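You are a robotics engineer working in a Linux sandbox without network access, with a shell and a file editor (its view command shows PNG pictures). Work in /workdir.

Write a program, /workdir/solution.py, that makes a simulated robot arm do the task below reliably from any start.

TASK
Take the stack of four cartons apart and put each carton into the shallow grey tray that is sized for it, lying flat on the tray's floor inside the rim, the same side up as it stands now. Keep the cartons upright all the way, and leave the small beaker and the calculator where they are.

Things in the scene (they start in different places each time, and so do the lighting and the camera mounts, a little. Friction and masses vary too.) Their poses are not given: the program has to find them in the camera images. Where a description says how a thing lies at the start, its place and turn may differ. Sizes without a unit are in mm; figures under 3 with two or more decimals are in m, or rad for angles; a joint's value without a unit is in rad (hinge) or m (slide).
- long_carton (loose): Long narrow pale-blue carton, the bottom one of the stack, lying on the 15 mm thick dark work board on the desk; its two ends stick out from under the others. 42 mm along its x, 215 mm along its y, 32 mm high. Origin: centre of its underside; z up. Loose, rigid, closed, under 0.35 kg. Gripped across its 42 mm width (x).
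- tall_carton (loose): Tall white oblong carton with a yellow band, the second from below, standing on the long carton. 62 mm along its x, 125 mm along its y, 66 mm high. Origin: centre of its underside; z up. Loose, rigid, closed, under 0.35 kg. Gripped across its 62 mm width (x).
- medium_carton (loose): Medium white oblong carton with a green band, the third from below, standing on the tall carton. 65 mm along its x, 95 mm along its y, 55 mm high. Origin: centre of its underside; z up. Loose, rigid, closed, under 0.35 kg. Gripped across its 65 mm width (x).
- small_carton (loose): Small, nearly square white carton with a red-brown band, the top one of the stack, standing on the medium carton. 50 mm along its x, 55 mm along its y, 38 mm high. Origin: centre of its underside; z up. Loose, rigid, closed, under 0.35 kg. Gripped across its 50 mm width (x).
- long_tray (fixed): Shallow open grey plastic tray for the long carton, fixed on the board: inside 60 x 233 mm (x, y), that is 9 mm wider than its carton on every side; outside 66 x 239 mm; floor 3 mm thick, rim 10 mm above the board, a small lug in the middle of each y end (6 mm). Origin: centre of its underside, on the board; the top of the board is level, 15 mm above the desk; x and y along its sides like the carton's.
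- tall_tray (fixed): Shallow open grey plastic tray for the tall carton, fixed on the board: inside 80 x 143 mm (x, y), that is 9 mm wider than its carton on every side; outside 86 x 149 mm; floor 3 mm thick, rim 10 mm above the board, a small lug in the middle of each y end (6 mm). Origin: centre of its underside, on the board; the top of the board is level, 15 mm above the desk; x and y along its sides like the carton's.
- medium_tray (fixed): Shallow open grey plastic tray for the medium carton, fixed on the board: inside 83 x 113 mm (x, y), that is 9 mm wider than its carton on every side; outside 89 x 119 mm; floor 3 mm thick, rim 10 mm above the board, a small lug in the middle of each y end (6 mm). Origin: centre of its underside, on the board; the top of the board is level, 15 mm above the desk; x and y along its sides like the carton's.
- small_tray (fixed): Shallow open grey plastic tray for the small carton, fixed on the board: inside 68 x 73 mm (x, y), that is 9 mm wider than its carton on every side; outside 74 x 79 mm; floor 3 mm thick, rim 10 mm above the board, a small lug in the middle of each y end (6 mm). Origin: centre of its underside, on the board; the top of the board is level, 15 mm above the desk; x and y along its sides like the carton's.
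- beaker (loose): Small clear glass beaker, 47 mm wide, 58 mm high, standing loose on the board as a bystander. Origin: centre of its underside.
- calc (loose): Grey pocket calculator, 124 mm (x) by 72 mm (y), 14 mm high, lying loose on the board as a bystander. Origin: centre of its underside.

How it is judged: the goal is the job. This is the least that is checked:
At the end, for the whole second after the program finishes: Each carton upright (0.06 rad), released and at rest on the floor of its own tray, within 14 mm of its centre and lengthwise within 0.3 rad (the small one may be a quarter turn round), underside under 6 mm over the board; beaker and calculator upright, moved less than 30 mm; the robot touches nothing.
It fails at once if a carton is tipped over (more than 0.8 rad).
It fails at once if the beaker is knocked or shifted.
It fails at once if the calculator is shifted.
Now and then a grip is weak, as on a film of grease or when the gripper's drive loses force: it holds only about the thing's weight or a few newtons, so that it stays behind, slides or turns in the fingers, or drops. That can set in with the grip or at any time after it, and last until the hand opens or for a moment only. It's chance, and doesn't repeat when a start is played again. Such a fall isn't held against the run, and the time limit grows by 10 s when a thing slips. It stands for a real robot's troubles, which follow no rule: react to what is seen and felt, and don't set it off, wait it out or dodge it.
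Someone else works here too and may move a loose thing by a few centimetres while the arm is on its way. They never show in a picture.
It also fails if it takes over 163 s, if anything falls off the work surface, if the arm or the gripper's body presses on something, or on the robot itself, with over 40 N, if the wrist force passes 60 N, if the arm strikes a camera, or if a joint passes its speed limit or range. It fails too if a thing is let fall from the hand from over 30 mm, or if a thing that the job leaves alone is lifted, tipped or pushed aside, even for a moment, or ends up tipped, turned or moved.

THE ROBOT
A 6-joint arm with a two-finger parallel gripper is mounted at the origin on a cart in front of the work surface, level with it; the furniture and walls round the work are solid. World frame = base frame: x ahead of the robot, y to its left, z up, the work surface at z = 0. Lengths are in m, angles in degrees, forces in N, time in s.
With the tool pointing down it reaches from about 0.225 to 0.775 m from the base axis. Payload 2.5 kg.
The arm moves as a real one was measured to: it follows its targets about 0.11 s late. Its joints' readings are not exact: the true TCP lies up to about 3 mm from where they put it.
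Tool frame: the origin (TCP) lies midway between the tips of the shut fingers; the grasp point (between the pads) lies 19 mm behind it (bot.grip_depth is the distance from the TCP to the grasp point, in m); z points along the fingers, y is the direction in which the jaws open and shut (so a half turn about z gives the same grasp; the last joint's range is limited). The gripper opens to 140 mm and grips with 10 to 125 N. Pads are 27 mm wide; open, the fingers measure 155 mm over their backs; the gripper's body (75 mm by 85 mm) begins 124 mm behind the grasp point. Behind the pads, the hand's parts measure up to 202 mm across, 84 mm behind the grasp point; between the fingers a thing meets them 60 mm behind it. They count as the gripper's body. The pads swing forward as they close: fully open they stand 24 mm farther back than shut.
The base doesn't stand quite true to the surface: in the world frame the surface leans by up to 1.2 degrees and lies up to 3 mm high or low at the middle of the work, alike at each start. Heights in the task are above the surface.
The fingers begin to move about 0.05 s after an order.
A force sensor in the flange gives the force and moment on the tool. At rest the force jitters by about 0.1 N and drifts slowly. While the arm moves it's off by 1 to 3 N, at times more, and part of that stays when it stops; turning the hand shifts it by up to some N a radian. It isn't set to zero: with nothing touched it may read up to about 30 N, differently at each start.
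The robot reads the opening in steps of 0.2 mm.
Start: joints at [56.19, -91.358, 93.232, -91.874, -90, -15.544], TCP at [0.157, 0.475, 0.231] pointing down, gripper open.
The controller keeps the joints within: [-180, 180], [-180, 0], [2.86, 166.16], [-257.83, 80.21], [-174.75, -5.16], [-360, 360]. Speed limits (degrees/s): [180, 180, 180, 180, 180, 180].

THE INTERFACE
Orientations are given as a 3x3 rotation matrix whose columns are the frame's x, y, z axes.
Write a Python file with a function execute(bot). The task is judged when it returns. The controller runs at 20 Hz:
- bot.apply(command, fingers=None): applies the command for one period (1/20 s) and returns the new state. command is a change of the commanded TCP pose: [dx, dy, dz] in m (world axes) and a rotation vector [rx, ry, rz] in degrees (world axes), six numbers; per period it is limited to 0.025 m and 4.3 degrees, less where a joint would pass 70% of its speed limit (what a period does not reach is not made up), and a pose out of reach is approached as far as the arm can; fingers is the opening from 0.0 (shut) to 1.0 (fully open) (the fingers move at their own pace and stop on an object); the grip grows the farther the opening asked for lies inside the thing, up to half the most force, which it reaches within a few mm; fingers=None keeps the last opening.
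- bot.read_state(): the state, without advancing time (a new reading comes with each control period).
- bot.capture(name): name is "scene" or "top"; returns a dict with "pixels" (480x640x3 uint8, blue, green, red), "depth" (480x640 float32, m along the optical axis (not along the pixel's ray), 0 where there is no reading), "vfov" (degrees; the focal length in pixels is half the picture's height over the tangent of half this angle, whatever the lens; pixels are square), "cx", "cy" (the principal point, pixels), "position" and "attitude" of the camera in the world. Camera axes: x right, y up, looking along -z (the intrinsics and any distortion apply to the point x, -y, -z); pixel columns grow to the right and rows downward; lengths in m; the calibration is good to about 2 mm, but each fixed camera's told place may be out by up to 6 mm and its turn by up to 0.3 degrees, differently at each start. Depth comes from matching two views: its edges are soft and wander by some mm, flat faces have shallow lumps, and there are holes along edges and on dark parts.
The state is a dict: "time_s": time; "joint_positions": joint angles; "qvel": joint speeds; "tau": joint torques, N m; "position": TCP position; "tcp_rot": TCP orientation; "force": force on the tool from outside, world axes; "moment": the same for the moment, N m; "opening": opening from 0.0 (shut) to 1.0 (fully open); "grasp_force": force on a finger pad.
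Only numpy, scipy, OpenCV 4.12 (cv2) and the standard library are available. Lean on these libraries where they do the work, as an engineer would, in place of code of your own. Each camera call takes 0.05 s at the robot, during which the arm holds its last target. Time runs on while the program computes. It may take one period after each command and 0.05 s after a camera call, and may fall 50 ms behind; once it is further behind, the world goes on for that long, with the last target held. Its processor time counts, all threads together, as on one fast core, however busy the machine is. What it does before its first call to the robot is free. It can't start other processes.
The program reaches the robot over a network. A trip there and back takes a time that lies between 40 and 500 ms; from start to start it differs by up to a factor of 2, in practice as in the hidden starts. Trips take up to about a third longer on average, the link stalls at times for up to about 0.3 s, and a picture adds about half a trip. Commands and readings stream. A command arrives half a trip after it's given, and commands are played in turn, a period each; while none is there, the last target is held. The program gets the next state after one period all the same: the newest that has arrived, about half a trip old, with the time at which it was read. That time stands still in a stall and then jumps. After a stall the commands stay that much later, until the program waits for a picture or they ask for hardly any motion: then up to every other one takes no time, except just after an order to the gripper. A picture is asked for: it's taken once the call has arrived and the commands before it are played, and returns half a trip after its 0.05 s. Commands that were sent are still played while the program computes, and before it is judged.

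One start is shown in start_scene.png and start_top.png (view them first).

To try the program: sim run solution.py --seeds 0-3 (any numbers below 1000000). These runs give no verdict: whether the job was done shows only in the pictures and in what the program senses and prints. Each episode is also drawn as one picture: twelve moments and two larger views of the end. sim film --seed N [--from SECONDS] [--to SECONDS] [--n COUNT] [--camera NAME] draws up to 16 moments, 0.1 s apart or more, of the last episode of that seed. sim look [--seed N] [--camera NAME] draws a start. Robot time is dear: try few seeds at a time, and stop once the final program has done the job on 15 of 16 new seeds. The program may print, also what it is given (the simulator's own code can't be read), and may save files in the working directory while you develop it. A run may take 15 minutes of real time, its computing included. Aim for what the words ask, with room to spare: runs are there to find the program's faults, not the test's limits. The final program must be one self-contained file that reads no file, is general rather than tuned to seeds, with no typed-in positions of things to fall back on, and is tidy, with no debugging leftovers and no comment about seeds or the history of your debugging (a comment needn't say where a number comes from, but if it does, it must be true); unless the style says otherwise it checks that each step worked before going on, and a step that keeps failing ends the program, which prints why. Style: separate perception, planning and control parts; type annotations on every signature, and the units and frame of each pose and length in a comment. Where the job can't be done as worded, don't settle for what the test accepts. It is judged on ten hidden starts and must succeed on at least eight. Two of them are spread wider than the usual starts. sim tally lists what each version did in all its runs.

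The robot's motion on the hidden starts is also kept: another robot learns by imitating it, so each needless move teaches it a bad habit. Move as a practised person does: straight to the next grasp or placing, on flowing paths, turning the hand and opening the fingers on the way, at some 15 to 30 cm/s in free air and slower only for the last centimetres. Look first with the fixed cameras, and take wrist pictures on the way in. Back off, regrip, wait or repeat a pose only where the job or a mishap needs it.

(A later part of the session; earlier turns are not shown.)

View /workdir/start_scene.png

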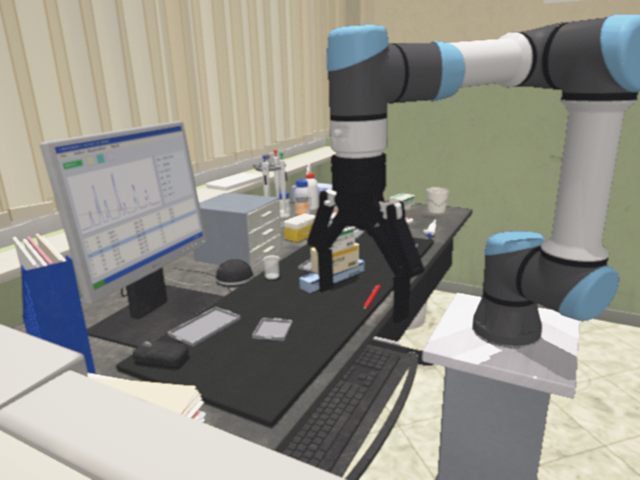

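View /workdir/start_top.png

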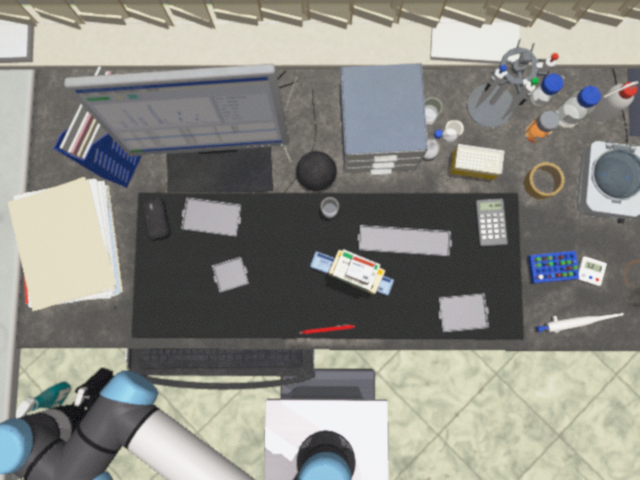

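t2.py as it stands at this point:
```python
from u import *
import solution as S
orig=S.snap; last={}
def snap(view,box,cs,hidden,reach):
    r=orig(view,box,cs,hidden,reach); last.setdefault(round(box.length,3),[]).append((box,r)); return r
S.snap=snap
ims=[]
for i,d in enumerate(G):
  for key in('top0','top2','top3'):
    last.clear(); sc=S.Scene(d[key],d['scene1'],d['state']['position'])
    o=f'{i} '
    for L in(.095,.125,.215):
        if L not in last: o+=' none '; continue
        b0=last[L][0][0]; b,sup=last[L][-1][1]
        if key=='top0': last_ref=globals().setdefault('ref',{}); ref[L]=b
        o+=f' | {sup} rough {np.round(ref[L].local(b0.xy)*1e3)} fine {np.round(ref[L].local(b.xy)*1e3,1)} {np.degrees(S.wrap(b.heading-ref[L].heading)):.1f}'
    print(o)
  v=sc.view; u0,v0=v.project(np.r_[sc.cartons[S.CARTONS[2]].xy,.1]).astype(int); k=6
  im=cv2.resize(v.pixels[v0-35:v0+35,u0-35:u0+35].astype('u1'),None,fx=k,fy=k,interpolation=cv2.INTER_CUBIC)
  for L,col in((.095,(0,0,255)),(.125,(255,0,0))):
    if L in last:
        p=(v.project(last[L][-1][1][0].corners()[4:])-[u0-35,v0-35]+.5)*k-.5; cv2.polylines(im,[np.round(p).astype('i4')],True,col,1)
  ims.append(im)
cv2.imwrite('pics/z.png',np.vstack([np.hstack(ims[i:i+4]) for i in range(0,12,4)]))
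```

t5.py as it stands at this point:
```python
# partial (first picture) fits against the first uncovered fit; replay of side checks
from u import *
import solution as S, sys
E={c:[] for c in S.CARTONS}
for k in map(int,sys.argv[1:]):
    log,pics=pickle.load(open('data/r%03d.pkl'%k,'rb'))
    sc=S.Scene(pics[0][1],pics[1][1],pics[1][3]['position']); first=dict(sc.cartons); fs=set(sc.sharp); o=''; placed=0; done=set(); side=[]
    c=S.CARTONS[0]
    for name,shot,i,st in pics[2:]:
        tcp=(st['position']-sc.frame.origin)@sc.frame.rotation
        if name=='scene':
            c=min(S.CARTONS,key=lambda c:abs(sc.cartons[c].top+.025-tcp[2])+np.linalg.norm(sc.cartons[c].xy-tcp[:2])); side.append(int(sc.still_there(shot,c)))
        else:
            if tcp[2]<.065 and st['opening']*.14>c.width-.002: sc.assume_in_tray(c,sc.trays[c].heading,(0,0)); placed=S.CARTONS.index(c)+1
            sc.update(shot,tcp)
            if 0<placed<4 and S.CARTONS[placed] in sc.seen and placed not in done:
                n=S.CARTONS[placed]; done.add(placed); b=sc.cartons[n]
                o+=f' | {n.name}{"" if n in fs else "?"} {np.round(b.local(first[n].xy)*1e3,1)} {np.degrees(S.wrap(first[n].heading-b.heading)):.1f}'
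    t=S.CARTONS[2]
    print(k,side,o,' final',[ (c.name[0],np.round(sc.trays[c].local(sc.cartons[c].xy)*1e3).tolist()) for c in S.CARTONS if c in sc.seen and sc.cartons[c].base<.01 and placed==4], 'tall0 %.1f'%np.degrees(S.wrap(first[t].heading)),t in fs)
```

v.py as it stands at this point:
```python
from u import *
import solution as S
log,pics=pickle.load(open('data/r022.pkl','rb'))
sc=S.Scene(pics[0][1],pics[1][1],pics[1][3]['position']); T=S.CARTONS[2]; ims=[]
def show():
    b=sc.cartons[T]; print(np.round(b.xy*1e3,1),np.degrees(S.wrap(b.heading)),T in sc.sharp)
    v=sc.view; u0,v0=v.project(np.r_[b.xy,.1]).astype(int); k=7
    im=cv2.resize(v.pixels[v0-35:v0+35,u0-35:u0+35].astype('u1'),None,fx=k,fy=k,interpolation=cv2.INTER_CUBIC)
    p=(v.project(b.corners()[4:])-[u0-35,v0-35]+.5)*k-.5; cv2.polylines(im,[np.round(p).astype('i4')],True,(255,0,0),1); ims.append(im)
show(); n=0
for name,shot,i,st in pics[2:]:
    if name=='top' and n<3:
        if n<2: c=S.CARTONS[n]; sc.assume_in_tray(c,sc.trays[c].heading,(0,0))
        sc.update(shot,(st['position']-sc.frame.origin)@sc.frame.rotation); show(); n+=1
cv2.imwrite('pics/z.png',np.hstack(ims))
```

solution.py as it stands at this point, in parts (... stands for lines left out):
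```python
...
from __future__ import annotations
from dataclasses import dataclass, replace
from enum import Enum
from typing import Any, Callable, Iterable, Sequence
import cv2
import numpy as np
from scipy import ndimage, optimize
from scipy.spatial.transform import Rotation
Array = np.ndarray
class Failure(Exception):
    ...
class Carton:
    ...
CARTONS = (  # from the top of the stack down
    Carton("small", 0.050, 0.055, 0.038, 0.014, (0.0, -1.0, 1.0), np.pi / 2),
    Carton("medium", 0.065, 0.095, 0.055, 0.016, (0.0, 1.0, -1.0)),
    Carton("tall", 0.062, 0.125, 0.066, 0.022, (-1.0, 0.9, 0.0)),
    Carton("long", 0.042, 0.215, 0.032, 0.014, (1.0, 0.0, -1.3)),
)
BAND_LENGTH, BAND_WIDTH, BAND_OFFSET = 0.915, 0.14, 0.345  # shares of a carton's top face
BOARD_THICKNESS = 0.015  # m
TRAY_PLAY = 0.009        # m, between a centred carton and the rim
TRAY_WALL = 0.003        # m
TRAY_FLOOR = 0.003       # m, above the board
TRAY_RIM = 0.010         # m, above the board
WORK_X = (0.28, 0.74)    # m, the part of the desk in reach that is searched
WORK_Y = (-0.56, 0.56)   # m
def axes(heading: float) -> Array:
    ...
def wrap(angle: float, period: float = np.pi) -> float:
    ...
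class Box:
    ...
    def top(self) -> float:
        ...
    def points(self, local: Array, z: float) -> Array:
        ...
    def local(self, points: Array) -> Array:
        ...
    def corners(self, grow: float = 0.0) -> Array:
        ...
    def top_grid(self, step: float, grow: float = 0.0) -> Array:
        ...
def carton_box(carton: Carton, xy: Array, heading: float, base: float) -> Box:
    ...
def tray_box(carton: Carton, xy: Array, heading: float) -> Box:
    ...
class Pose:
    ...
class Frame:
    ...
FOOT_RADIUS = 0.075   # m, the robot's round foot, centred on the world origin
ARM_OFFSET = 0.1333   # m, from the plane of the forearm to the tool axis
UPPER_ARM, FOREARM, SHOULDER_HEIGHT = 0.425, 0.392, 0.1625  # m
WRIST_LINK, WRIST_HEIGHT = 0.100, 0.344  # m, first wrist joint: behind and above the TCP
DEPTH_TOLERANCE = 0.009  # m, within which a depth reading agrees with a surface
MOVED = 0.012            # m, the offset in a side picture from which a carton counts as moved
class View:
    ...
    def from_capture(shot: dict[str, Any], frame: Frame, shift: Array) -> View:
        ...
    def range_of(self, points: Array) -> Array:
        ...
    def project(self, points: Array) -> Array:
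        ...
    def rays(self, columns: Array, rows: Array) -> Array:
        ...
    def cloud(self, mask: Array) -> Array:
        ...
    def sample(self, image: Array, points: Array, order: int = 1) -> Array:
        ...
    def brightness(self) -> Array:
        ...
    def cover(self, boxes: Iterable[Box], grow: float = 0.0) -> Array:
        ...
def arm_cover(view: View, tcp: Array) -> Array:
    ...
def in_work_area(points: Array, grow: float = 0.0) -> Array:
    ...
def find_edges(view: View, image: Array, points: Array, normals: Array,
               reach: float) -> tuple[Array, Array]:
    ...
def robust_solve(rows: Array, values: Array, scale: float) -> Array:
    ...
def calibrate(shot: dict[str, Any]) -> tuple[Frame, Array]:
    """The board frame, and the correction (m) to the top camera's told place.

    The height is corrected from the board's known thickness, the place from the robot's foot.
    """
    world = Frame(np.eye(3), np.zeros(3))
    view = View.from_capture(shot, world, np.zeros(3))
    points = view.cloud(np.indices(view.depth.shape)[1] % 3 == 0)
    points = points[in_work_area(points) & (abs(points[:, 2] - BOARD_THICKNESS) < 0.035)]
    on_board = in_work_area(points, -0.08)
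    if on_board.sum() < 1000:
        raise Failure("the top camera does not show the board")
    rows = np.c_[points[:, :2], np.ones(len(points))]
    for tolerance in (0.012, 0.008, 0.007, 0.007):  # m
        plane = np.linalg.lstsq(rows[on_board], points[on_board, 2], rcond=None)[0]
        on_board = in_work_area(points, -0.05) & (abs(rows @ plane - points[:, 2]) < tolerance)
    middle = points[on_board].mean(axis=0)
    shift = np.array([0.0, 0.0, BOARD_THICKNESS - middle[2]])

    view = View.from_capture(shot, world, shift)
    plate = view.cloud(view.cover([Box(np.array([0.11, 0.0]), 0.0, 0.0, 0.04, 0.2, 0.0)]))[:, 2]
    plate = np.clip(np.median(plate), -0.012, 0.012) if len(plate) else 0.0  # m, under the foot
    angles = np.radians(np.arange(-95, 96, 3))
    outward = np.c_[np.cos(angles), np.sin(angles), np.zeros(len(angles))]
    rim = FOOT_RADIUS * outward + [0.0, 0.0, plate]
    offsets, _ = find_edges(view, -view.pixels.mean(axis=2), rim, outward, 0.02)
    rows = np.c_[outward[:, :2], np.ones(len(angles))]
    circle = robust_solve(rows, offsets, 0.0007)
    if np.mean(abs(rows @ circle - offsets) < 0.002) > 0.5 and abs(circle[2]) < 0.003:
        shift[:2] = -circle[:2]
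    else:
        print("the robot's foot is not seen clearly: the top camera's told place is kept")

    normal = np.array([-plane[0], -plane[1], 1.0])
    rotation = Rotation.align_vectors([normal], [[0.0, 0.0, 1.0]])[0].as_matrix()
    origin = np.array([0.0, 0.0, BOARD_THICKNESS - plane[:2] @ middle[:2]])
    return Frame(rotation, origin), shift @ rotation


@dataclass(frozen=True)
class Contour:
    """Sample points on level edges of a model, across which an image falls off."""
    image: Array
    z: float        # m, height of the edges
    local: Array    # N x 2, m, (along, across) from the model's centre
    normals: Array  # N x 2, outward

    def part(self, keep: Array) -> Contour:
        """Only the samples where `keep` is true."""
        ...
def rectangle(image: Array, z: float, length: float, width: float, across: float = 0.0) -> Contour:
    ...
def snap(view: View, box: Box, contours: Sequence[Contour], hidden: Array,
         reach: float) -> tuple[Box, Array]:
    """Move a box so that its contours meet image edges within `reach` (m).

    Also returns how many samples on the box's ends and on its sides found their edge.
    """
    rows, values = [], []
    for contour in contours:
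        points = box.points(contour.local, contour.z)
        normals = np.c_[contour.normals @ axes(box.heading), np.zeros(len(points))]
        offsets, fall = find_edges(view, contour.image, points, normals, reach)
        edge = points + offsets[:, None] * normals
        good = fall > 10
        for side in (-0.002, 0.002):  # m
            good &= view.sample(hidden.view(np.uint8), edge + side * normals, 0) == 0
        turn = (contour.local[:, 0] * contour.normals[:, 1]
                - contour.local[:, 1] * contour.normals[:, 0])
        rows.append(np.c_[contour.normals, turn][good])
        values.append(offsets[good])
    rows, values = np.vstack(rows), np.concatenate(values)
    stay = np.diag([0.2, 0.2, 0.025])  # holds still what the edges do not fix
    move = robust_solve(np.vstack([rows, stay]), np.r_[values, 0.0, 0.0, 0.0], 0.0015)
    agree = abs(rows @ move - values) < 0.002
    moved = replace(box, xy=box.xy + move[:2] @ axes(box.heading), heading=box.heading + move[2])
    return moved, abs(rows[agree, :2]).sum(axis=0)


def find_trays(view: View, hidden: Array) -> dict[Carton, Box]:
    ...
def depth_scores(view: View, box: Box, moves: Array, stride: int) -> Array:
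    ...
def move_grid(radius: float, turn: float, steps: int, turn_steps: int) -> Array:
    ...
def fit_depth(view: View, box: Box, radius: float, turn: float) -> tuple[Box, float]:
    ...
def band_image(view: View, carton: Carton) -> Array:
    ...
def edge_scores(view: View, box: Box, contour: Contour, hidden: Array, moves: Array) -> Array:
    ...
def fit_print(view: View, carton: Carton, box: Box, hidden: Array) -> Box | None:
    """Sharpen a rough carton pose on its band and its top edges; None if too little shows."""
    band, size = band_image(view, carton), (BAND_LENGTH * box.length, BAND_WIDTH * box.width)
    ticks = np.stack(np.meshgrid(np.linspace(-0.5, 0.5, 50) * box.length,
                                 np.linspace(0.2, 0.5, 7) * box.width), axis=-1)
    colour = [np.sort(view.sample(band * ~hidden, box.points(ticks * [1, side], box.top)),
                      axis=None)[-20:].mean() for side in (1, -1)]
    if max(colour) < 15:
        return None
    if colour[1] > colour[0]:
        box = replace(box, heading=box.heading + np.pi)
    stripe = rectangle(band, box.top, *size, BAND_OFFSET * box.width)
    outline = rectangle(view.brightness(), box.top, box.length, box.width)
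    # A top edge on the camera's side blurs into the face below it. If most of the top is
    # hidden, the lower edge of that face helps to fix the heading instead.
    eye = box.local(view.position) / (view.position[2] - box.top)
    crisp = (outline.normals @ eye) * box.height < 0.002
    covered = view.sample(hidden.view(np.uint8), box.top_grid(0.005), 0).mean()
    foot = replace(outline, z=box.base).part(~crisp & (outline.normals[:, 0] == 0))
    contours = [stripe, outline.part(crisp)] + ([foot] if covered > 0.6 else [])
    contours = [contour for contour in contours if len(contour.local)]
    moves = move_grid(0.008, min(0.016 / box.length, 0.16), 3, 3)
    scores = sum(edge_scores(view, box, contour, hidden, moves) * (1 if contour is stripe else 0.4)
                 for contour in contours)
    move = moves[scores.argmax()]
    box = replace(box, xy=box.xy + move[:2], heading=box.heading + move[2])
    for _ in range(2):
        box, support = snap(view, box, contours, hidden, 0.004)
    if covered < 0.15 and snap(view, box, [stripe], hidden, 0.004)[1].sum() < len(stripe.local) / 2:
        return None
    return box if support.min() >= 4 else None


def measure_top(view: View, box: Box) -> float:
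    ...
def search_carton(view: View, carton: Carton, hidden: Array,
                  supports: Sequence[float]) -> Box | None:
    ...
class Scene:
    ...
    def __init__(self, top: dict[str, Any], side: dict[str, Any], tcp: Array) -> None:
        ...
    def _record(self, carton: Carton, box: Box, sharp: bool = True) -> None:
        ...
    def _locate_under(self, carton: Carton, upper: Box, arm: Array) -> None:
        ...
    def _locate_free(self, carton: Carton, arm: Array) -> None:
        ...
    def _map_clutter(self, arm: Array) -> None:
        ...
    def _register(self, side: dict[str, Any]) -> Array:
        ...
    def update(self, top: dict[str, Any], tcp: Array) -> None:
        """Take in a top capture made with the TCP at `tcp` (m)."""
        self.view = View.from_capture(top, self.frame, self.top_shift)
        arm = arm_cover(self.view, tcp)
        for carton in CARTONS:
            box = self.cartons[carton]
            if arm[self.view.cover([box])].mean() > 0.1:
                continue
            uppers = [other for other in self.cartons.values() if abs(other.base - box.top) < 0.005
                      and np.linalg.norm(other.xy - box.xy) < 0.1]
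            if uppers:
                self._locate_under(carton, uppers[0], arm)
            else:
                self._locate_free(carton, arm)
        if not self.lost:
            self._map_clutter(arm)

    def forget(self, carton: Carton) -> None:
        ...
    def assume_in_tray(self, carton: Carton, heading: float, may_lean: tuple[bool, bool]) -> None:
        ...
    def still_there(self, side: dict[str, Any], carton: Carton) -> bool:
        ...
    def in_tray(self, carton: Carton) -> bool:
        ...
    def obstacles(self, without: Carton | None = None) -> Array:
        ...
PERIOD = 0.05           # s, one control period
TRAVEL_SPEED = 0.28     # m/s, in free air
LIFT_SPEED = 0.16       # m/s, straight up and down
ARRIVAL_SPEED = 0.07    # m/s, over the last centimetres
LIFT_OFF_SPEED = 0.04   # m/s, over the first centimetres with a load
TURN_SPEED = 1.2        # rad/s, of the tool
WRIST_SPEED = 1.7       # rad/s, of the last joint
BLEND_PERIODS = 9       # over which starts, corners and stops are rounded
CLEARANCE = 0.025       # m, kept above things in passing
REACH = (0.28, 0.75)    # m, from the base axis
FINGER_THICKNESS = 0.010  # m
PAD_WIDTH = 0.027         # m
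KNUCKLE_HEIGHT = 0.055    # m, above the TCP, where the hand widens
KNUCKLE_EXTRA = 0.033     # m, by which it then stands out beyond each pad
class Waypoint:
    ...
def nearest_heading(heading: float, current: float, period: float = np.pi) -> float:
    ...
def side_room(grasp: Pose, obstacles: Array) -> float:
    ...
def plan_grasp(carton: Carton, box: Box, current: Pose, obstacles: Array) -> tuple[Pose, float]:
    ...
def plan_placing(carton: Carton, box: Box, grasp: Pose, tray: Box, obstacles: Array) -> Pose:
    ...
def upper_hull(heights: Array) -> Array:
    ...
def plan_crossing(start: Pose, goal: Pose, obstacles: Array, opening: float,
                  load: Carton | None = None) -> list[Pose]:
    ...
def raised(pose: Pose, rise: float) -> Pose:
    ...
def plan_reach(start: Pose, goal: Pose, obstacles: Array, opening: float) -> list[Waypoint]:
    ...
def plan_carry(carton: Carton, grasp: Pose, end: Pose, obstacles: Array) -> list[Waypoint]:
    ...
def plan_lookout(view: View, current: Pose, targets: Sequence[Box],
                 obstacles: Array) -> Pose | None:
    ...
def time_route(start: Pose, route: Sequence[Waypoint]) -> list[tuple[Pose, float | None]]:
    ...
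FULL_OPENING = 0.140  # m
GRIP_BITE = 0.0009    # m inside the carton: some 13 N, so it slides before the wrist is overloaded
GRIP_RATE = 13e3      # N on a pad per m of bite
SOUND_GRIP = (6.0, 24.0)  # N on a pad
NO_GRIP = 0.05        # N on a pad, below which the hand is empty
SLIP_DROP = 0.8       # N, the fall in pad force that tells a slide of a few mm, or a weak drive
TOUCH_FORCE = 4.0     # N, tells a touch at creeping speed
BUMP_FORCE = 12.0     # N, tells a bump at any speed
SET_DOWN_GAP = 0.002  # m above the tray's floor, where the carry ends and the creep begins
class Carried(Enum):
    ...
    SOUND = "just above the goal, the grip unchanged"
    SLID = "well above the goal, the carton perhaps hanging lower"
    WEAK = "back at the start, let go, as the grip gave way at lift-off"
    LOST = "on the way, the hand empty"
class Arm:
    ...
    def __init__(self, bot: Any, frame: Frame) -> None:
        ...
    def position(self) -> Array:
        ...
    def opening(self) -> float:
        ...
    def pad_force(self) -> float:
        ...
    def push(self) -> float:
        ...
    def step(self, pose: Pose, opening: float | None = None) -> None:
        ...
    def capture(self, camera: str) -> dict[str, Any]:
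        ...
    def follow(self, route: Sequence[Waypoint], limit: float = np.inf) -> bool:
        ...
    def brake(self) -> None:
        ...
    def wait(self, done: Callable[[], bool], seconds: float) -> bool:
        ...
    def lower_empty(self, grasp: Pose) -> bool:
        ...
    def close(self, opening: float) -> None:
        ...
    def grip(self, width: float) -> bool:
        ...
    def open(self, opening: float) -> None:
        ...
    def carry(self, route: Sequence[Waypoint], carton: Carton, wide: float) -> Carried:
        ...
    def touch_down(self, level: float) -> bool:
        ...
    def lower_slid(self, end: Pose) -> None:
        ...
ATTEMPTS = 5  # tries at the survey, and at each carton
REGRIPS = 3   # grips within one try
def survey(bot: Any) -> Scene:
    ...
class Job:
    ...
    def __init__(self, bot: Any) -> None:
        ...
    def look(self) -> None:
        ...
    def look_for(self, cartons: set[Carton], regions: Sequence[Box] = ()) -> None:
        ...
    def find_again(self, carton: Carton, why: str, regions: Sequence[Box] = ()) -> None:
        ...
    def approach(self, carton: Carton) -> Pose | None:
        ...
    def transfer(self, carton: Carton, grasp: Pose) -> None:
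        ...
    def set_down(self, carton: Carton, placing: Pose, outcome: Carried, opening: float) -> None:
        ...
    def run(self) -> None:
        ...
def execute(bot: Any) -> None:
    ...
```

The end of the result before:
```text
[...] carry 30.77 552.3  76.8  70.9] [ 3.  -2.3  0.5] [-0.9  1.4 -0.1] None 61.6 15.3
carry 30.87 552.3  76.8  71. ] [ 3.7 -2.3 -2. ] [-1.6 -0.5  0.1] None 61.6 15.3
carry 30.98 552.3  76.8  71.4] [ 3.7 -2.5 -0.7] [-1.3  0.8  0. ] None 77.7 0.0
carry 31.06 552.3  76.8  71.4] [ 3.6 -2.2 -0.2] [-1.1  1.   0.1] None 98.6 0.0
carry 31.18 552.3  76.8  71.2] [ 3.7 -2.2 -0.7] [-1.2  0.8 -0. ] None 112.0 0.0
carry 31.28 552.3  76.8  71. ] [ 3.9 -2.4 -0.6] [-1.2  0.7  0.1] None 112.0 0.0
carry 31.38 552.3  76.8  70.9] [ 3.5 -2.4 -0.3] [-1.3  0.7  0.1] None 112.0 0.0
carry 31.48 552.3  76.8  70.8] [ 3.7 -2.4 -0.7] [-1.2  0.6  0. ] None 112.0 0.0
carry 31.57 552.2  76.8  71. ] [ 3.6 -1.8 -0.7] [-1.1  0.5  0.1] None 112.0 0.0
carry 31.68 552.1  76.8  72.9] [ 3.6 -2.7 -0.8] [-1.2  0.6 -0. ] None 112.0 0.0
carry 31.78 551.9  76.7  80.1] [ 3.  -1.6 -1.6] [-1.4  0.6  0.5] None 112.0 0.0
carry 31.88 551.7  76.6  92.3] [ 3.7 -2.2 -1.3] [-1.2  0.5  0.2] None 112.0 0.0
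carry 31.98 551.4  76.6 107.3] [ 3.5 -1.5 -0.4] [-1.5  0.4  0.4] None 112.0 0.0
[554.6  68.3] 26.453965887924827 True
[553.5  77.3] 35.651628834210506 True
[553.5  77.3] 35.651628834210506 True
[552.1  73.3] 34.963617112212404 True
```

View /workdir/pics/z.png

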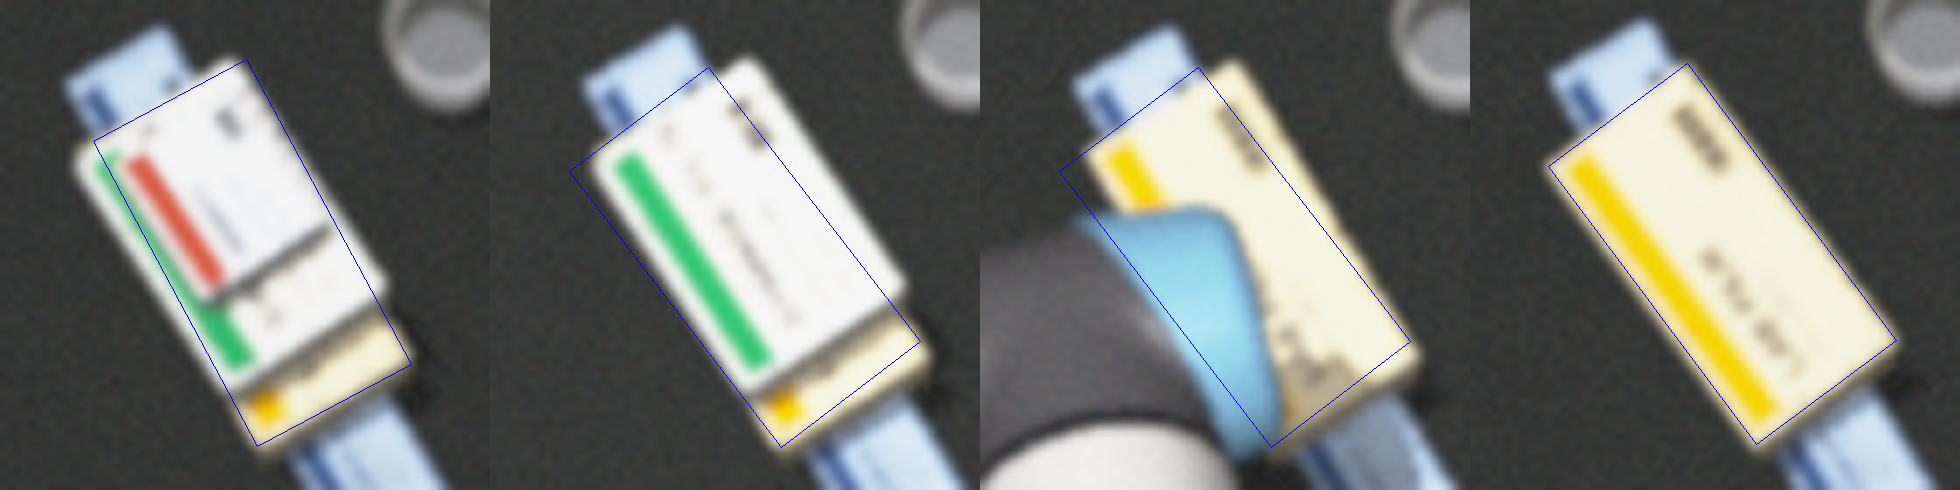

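```bash
cd /workdir; python3 - <<'E'
s=open('solution.py').read()
def rep(a,b):
    global s
    assert s.count(a)==1,a
    s=s.replace(a,b)
rep('''    normals: Array  # N x 2, outward

''','''    normals: Array  # N x 2, outward
    heading_only: bool = False  # one straight edge, of which only the direction is trusted

''')
rep('''        rows.append(np.c_[contour.normals, turn][good])
        values.append(offsets[good])
''','''        terms = np.c_[contour.normals, turn, offsets][good]
        if contour.heading_only and good.any():
            terms -= np.median(terms, axis=0)
        rows.append(terms[:, :3])
        values.append(terms[:, 3])
''')
a=s.index("    # A top edge on the camera's side"); b=s.index("    if covered < 0.15")
s=s[:a]+'''    # A top edge on the camera's side blurs into the face below it, so it is left out. If most
    # of the top is hidden, that side's lower edge and that end's direction are needed as well.
    eye = box.local(view.position) / (view.position[2] - box.top)
    crisp, on_end = (outline.normals @ eye) * box.height < 0.002, outline.normals[:, 0] != 0
    covered = view.sample(hidden.view(np.uint8), box.top_grid(0.005), 0).mean()
    contours = [stripe, outline.part(crisp)]
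    if covered > 0.6:
        contours += [replace(outline, z=box.base).part(~crisp & ~on_end),
                     replace(outline, heading_only=True).part(~crisp & on_end)]
    contours = [contour for contour in contours if len(contour.local)]
    moves = move_grid(0.008, min(0.016 / box.length, 0.16), 3, 3)
    scores = sum(edge_scores(view, box, contour, hidden, moves) * (1 if contour is stripe else 0.4)
                 for contour in contours if not contour.heading_only)
    move = moves[np.argmax(scores - 10 * abs(moves[:, 2]))]
    box = replace(box, xy=box.xy + move[:2], heading=box.heading + move[2])
    for _ in range(3):
        box, support = snap(view, box, contours, hidden, 0.004)
'''+s[b:]
a=s.index("            if arm[self.view.cover([box])].mean() > 0.1:"); b=s.index("        if not self.lost:")
s=s[:a]+'''            behind_arm = arm[self.view.cover([box])].mean()
            uppers = [other for other in self.cartons.values() if abs(other.base - box.top) < 0.005
                      and np.linalg.norm(other.xy - box.xy) < 0.1]
            if behind_arm < 0.1 and uppers:
                self._locate_under(carton, uppers[0], arm)
            elif behind_arm < 0.1:
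                self._locate_free(carton, arm)
            elif behind_arm < 0.6 and not uppers and carton in self.sharp and box.base > TRAY_RIM:
                self._record(carton, fit_print(self.view, carton, box, arm) or box)
'''+s[b:]
open('solution.py','w').write(s)
d=open('t5.py').read()
d=d.replace("sc.update(shot,tcp)","old=dict(sc.cartons); sc.update(shot,tcp); sc.seen={c for c in S.CARTONS if sc.cartons[c] is not old[c]}")
d=d.replace("print(k,side,o,' final',","print(k,min(side),o,")
open('t5.py','w').write(d)
E
OMP_NUM_THREADS=1 python3 t5.py $(seq 0 22) | sed "s/\[('.*\]//"; python3 v.py;OMP_NUM_THREADS=1 python3 t2.py | cut -d'|' -f1,3 | awk '{print $1,$(NF-2),$(NF-1),$NF}' | paste - - - 
```

```text
0 1  | medium [-0.3  0.3] -0.1 | tall [ 0.1 -1.1] 0.1  tall0 -71.6 True
1 1  | medium [ 0.4 -0.5] -1.0 | tall [-0.6 -0.1] -0.1 | long [ 0.  -0.2] 0.0  tall0 81.4 True
2 1  | medium [0.1 0.2] 0.3 [] tall0 -43.7 True
3 1  | medium [-0.3 -0.3] -0.2 | tall [ 0.4 -0.4] 0.0  tall0 9.5 True
4 1  | medium [0.1 0.6] -0.2 | tall [-0.5  1.1] 0.7 | long [0.1 0.2] -0.2  tall0 -89.5 True
5 1  | medium [-0.1  0.3] -0.4 | tall [-0.1 -0.1] 0.3 | long [0.2 0.4] -0.0  tall0 87.8 True
6 1  | medium [-0.4  0.6] -0.8 | long [-0.1  0.2] 0.0  tall0 -59.7 True
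7 1  | medium [-0.1  0.4] -0.3 | tall [-0.1 -0.8] 0.0 [] tall0 -37.7 True
8 1  | medium [-1.3  0.5] -0.5 | tall [ 0.2 -1.3] 0.5 | long [0.4 0.5] -0.0  tall0 -77.6 True
9 1  | medium [ 2.7 -5.1] 3.0 | tall [-0.2 -0.6] 0.5 | long [ 0.2 -0.2] 0.0  tall0 -30.6 True
10 1  | medium [-0.3  0.3] -0.6 | tall [ 0.1 -0.6] 0.5 | long [0.  0.1] 0.0  tall0 63.4 True
11 1  | medium [-0.1  0.7] 0.1 | tall [-0.1 -0.8] 0.2  tall0 -43.0 True
12 1  | medium [-0.1  1.1] -0.8 | tall [0.6 0.4] -0.0 | long [-0.3 -0.3] 0.0  tall0 82.8 True
13 1  | tall [ 0.5 -0.1] 1.5 | long [-0.  0.] -0.1  tall0 -85.5 True
14 1  | medium [0.4 0.6] 0.4 | tall [ 0.1 -0. ] 0.2 | long [ 0.3 -0. ] -0.0  tall0 -68.6 True
15 1  | medium [-0.2  0.8] -0.7 | tall [-0.2 -0.5] 0.2 | long [ 0.1 -0.2] -0.0  tall0 -58.7 True
16 1  | medium [-0.3  0.4] -0.4 | tall [ 0.6 -0.3] 0.8 | long [-0.1  0.3] 0.1  tall0 -62.0 True
17 1  | medium [-0.3  0.6] 0.1 | tall [-0.5 -0.3] 0.5 | long [-0.1  0. ] 0.1  tall0 58.1 True
18 1  | medium [-0.6  0.8] -1.1 | tall [ 0.7 -0.6] 0.1 | long [0.2 0.2] 0.0  tall0 -86.7 True
19 1  | medium [-0.   0.8] -0.2 | tall [-0.2  0.3] -0.1 | long [-0.  -0.2] -0.0  tall0 59.0 True
20 1  | medium [-0.2 -0. ] 0.1 | long [-0.   0.5] -0.0  tall0 -48.8 True
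21 1  | tall [-0.  -1.8] -2.5 | long [-0.4  0.1] -0.1  tall0 -15.8 True
22 1  | medium [0.4 0.3] 0.2 | tall [-0.  -4.4] -7.1 | long [-0.2  0.1] 0.1  tall0 27.8 True
[554.5  69.7] 27.828016442939862 True
[554.6  71.6] 29.723601622223107 True
[554.6  71.6] 29.723601622223107 True
[552.   73.3] 34.9229069302295 True
0 [0. 0.] 0.0	0 [0.3 0.3] 0.0	0 [0. 0.6] 0.0
1 [0. 0.] 0.0	1 0. -0.] -0.0	1 [-0.2 -0.5] -0.3
2 [0. 0.] 0.0	2 -0. ] -0.1	2 [0.1 0.1] 0.0
3 [0. 0.] 0.0	3 0.3 -0.2] 0.1	3 [-0.1 -0.1] 0.2
4 [0. 0.] 0.0	4 0. -0.] -0.2	4 [-0.3 -0.4] 0.0
5 [0. 0.] 0.0	5 [-0.1 0.2] 0.1	5 [0. 0.] 0.1
6 [0. 0.] 0.0	6 0.1 -0.5] 0.1	6 0. -0.2] -0.0
7 [0. 0.] 0.0	7 [-0.1 -0.2] -0.0	7 [-0.1 -0.3] 0.1
8 [0. 0.] 0.0	8 [-0.2 0.1] -0.2	8 [-0.2 0.2] -0.2
9 [0. 0.] 0.0	9 0.1 -0.1] 0.2	9 -0. ] 0.1
10 [0. 0.] 0.0	10 0.5 -0.3] -0.1	10 -0. ] -0.0
11 [0. 0.] 0.0	11 0. -0.] 0.0	11 [-0.1 0.1] 0.1
```

```bash
cd /workdir; awk 'length>100{print NR}' solution.py; sim run solution.py --seeds 200-207 | grep -v drawn
```

```text
seed 200: ran (41.43 s, 0.79 s of it while the program computed)
  peaks (forces smoothed over 0.04 s; joint_speed as a share of its limit): {'wrist_N': 20.15, 'joint_speed': 0.4}
  printed:
    tall carton: the grip is not sound
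    all four cartons have been seen in their trays
seed 201: ran (38.54 s, 0.67 s of it while the program computed)
  peaks (forces smoothed over 0.04 s; joint_speed as a share of its limit): {'wrist_N': 23.46, 'joint_speed': 0.36}
  printed:
    all four cartons have been seen in their trays
seed 202: ran (38.68 s, 0.84 s of it while the program computed)
  peaks (forces smoothed over 0.04 s; joint_speed as a share of its limit): {'wrist_N': 24.69, 'joint_speed': 0.52}
  printed:
    all four cartons have been seen in their trays
seed 203: ran (38.47 s, 0.79 s of it while the program computed)
  peaks (forces smoothed over 0.04 s; joint_speed as a share of its limit): {'wrist_N': 16.99, 'joint_speed': 0.36}
  printed:
    all four cartons have been seen in their trays
seed 204: ran (35.92 s, 0.61 s of it while the program computed)
  peaks (forces smoothed over 0.04 s; joint_speed as a share of its limit): {'wrist_N': 15.95, 'joint_speed': 0.27}
  printed:
    all four cartons have been seen in their trays
seed 205: ran (43.49 s, 0.63 s of it while the program computed)
  peaks (forces smoothed over 0.04 s; joint_speed as a share of its limit): {'wrist_N': 42.92, 'joint_speed': 0.27}
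  printed:
    medium carton: it slid in the fingers
    all four cartons have been seen in their trays
seed 206: ran (39.91 s, 0.85 s of it while the program computed)
  peaks (forces smoothed over 0.04 s; joint_speed as a share of its limit): {'wrist_N': 17.53, 'joint_speed': 0.25}
  printed:
    all four cartons have been seen in their trays
seed 207: ran (42.13 s, 0.71 s of it while the program computed)
  peaks (forces smoothed over 0.04 s; joint_speed as a share of its limit): {'wrist_N': 24.39, 'joint_speed': 0.52}
  printed:
    medium carton: the grip is not sound
    medium carton: the grip is not sound
    all four cartons have been seen in their trays
8 run
```

```bash
cd /workdir; sim run solution.py --seeds 208-215 | grep -v drawn; python3 - <<'E'
import cv2,glob,numpy as np
t=[]
for s in range(200,216):
    im=cv2.imread(glob.glob(f'pics/film_*_{s}.png')[-1]); c=cv2.resize(im[815:1005,100:490],None,fx=1.5,fy=1.5,interpolation=cv2.INTER_CUBIC); cv2.putText(c,str(s),(5,20),0,.7,(0,255,255),2); t.append(c)
t+= [t[0]*0]*2
cv2.imwrite('pics/z.png',np.vstack([np.hstack(t[i:i+3]) for i in range(0,18,3)]))
E
```

View /workdir/pics/z.png

```text
seed 208: ran (36.43 s, 0.84 s of it while the program computed)
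  peaks (forces smoothed over 0.04 s; joint_speed as a share of its limit): {'wrist_N': 22.24, 'joint_speed': 0.28}
  printed:
    all four cartons have been seen in their trays
seed 209: ran (40.75 s, 0.65 s of it while the program computed)
  peaks (forces smoothed over 0.04 s; joint_speed as a share of its limit): {'wrist_N': 22.85, 'joint_speed': 0.39}
  printed:
    all four cartons have been seen in their trays
seed 210: ran (36.64 s, 0.85 s of it while the program computed)
  peaks (forces smoothed over 0.04 s; joint_speed as a share of its limit): {'wrist_N': 44.48, 'joint_speed': 0.45}
  printed:
    all four cartons have been seen in their trays
seed 211: ran (39.25 s, 0.63 s of it while the program computed)
  peaks (forces smoothed over 0.04 s; joint_speed as a share of its limit): {'wrist_N': 24.43, 'joint_speed': 0.39}
  printed:
    all four cartons have been seen in their trays
seed 212: ran (40.44 s, 0.7 s of it while the program computed)
  peaks (forces smoothed over 0.04 s; joint_speed as a share of its limit): {'wrist_N': 18.17, 'joint_speed': 0.45}
  printed:
    all four cartons have been seen in their trays
seed 213: ran (40.98 s, 0.68 s of it while the program computed)
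  peaks (forces smoothed over 0.04 s; joint_speed as a share of its limit): {'wrist_N': 29.37, 'joint_speed': 0.37}
  printed:
    small carton: the grip is not sound
    all four cartons have been seen in their trays
seed 214: ran (37.15 s, 0.67 s of it while the program computed)
  peaks (forces smoothed over 0.04 s; joint_speed as a share of its limit): {'wrist_N': 32.27, 'joint_speed': 0.27}
  printed:
    all four cartons have been seen in their trays
seed 215: ran (38.83 s, 0.73 s of it while the program computed)
  peaks (forces smoothed over 0.04 s; joint_speed as a share of its limit): {'wrist_N': 21.17, 'joint_speed': 0.49}
  printed:
    all four cartons have been seen in their trays
8 run
```

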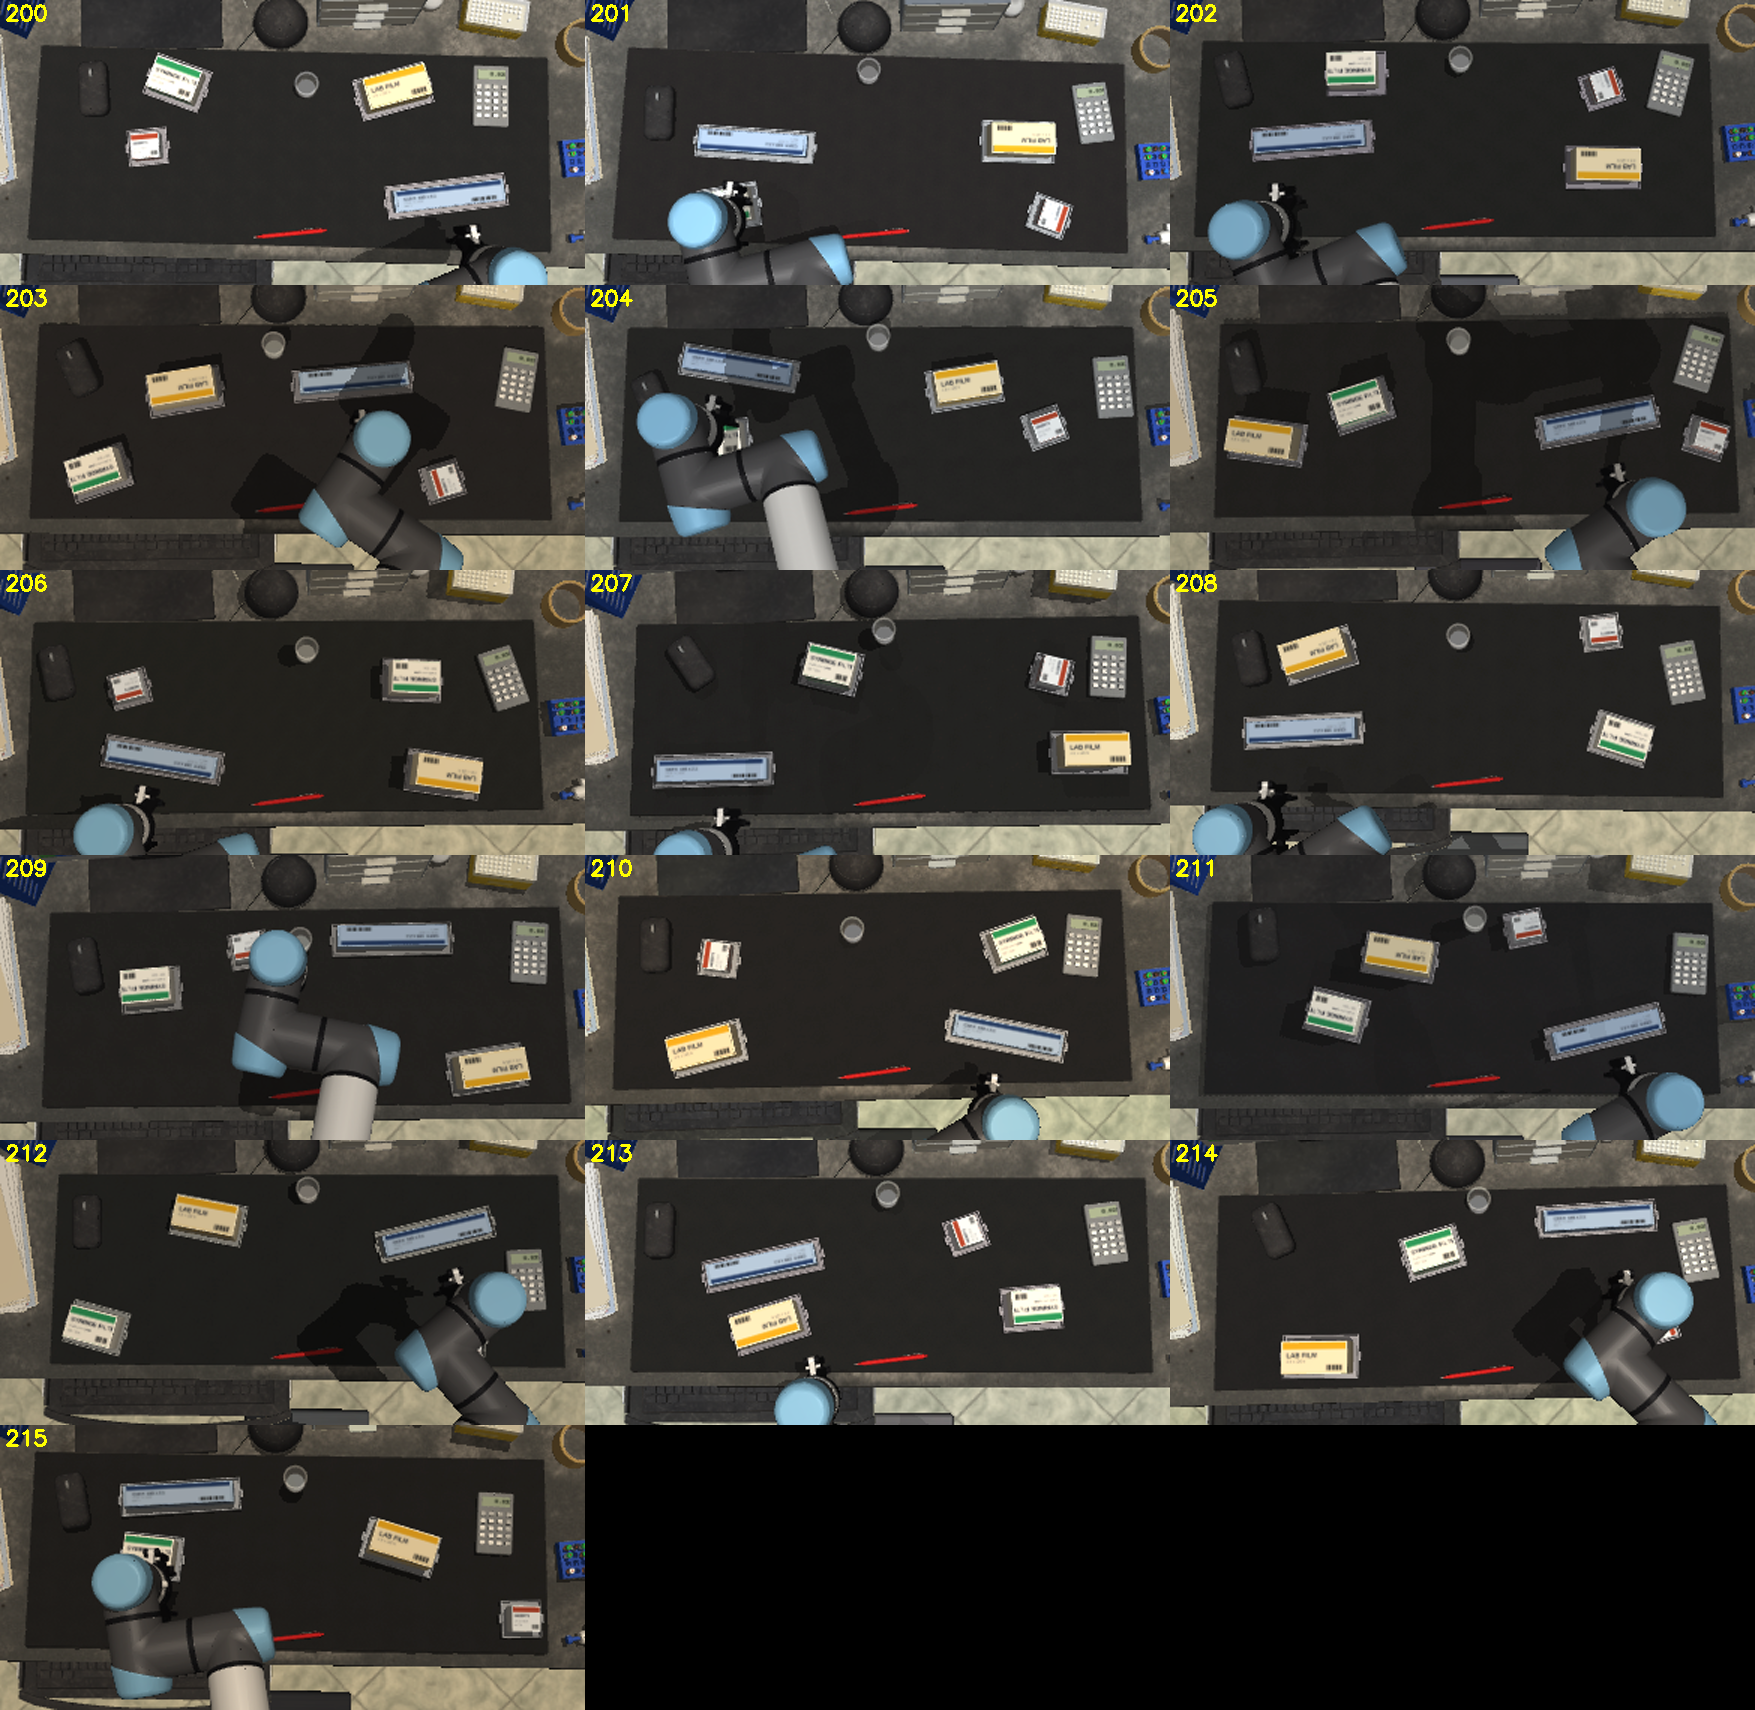

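```bash
cd /workdir; mkdir -p dev; mv dev.py exp*.py grab.py inj*.py p1.py plot.py rec.py t?.py tail.py u.py v.py dev/; python3 - <<'E'
import ast,re
s=open('solution.py').read(); t=ast.parse(s)
for n in ast.walk(t):
    if isinstance(n,ast.FunctionDef):
        if n.returns is None or any(a.annotation is None and a.arg!='self' for a in n.args.args): print('unannotated',n.name)
        if len(re.findall(r'\b'+n.name+r'\b',s))<2: print('unreferenced',n.name)
for c in set(re.findall(r'^([A-Z_]+) =',s,re.M)):
    if len(re.findall(r'\b'+c+r'\b',s))<2: print('unused',c)
print(re.findall(r'(?i)seed|debug|pickle',s))
E
sim tally | tail -25
```

```text
unreferenced execute
[]
version 1, grab.py: 1 runs, on seeds 0; peak wrist force 0 N, highest fall 0 mm, largest shift of a thing to be left alone 0 mm
version 2, grab.py: 11 runs, on seeds 1-11; peak wrist force 0 N, highest fall 0 mm, largest shift of a thing to be left alone 0 mm
version 3, exp.py: 1 runs, on seeds 0; peak wrist force 61 N, highest fall 1 mm, largest shift of a thing to be left alone 0 mm
version 4, dev.py: 8 runs, on seeds 0-7; peak wrist force 60 N, highest fall 0 mm, largest shift of a thing to be left alone 0 mm
version 5, exp2.py: 1 runs, on seeds 6; peak wrist force 36 N, highest fall 0 mm, largest shift of a thing to be left alone 0 mm
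version 6, inj.py: 2 runs, on seeds 8-9; peak wrist force 52 N, highest fall 1 mm, largest shift of a thing to be left alone 0 mm
version 7, inj2.py: 1 runs, on seeds 10; peak wrist force 44 N, highest fall 1 mm, largest shift of a thing to be left alone 0 mm
version 8, dev.py: 6 runs, on seeds 11-16; peak wrist force 29 N, highest fall 0 mm, largest shift of a thing to be left alone 0 mm
version 9, dev.py: 4 runs, on seeds 17-20; peak wrist force 31 N, highest fall 0 mm, largest shift of a thing to be left alone 0 mm
version 10, solution.py: 8 runs, on seeds 100-107; peak wrist force 28 N, highest fall 1 mm, largest shift of a thing to be left alone 0 mm
version 11, inj3.py: 2 runs, on seeds 105-106; peak wrist force 29 N, highest fall 5 mm, largest shift of a thing to be left alone 0 mm
version 12, solution.py as it stands: 16 runs, on seeds 200-215; peak wrist force 44 N, highest fall 3 mm, largest shift of a thing to be left alone 0 mm
```

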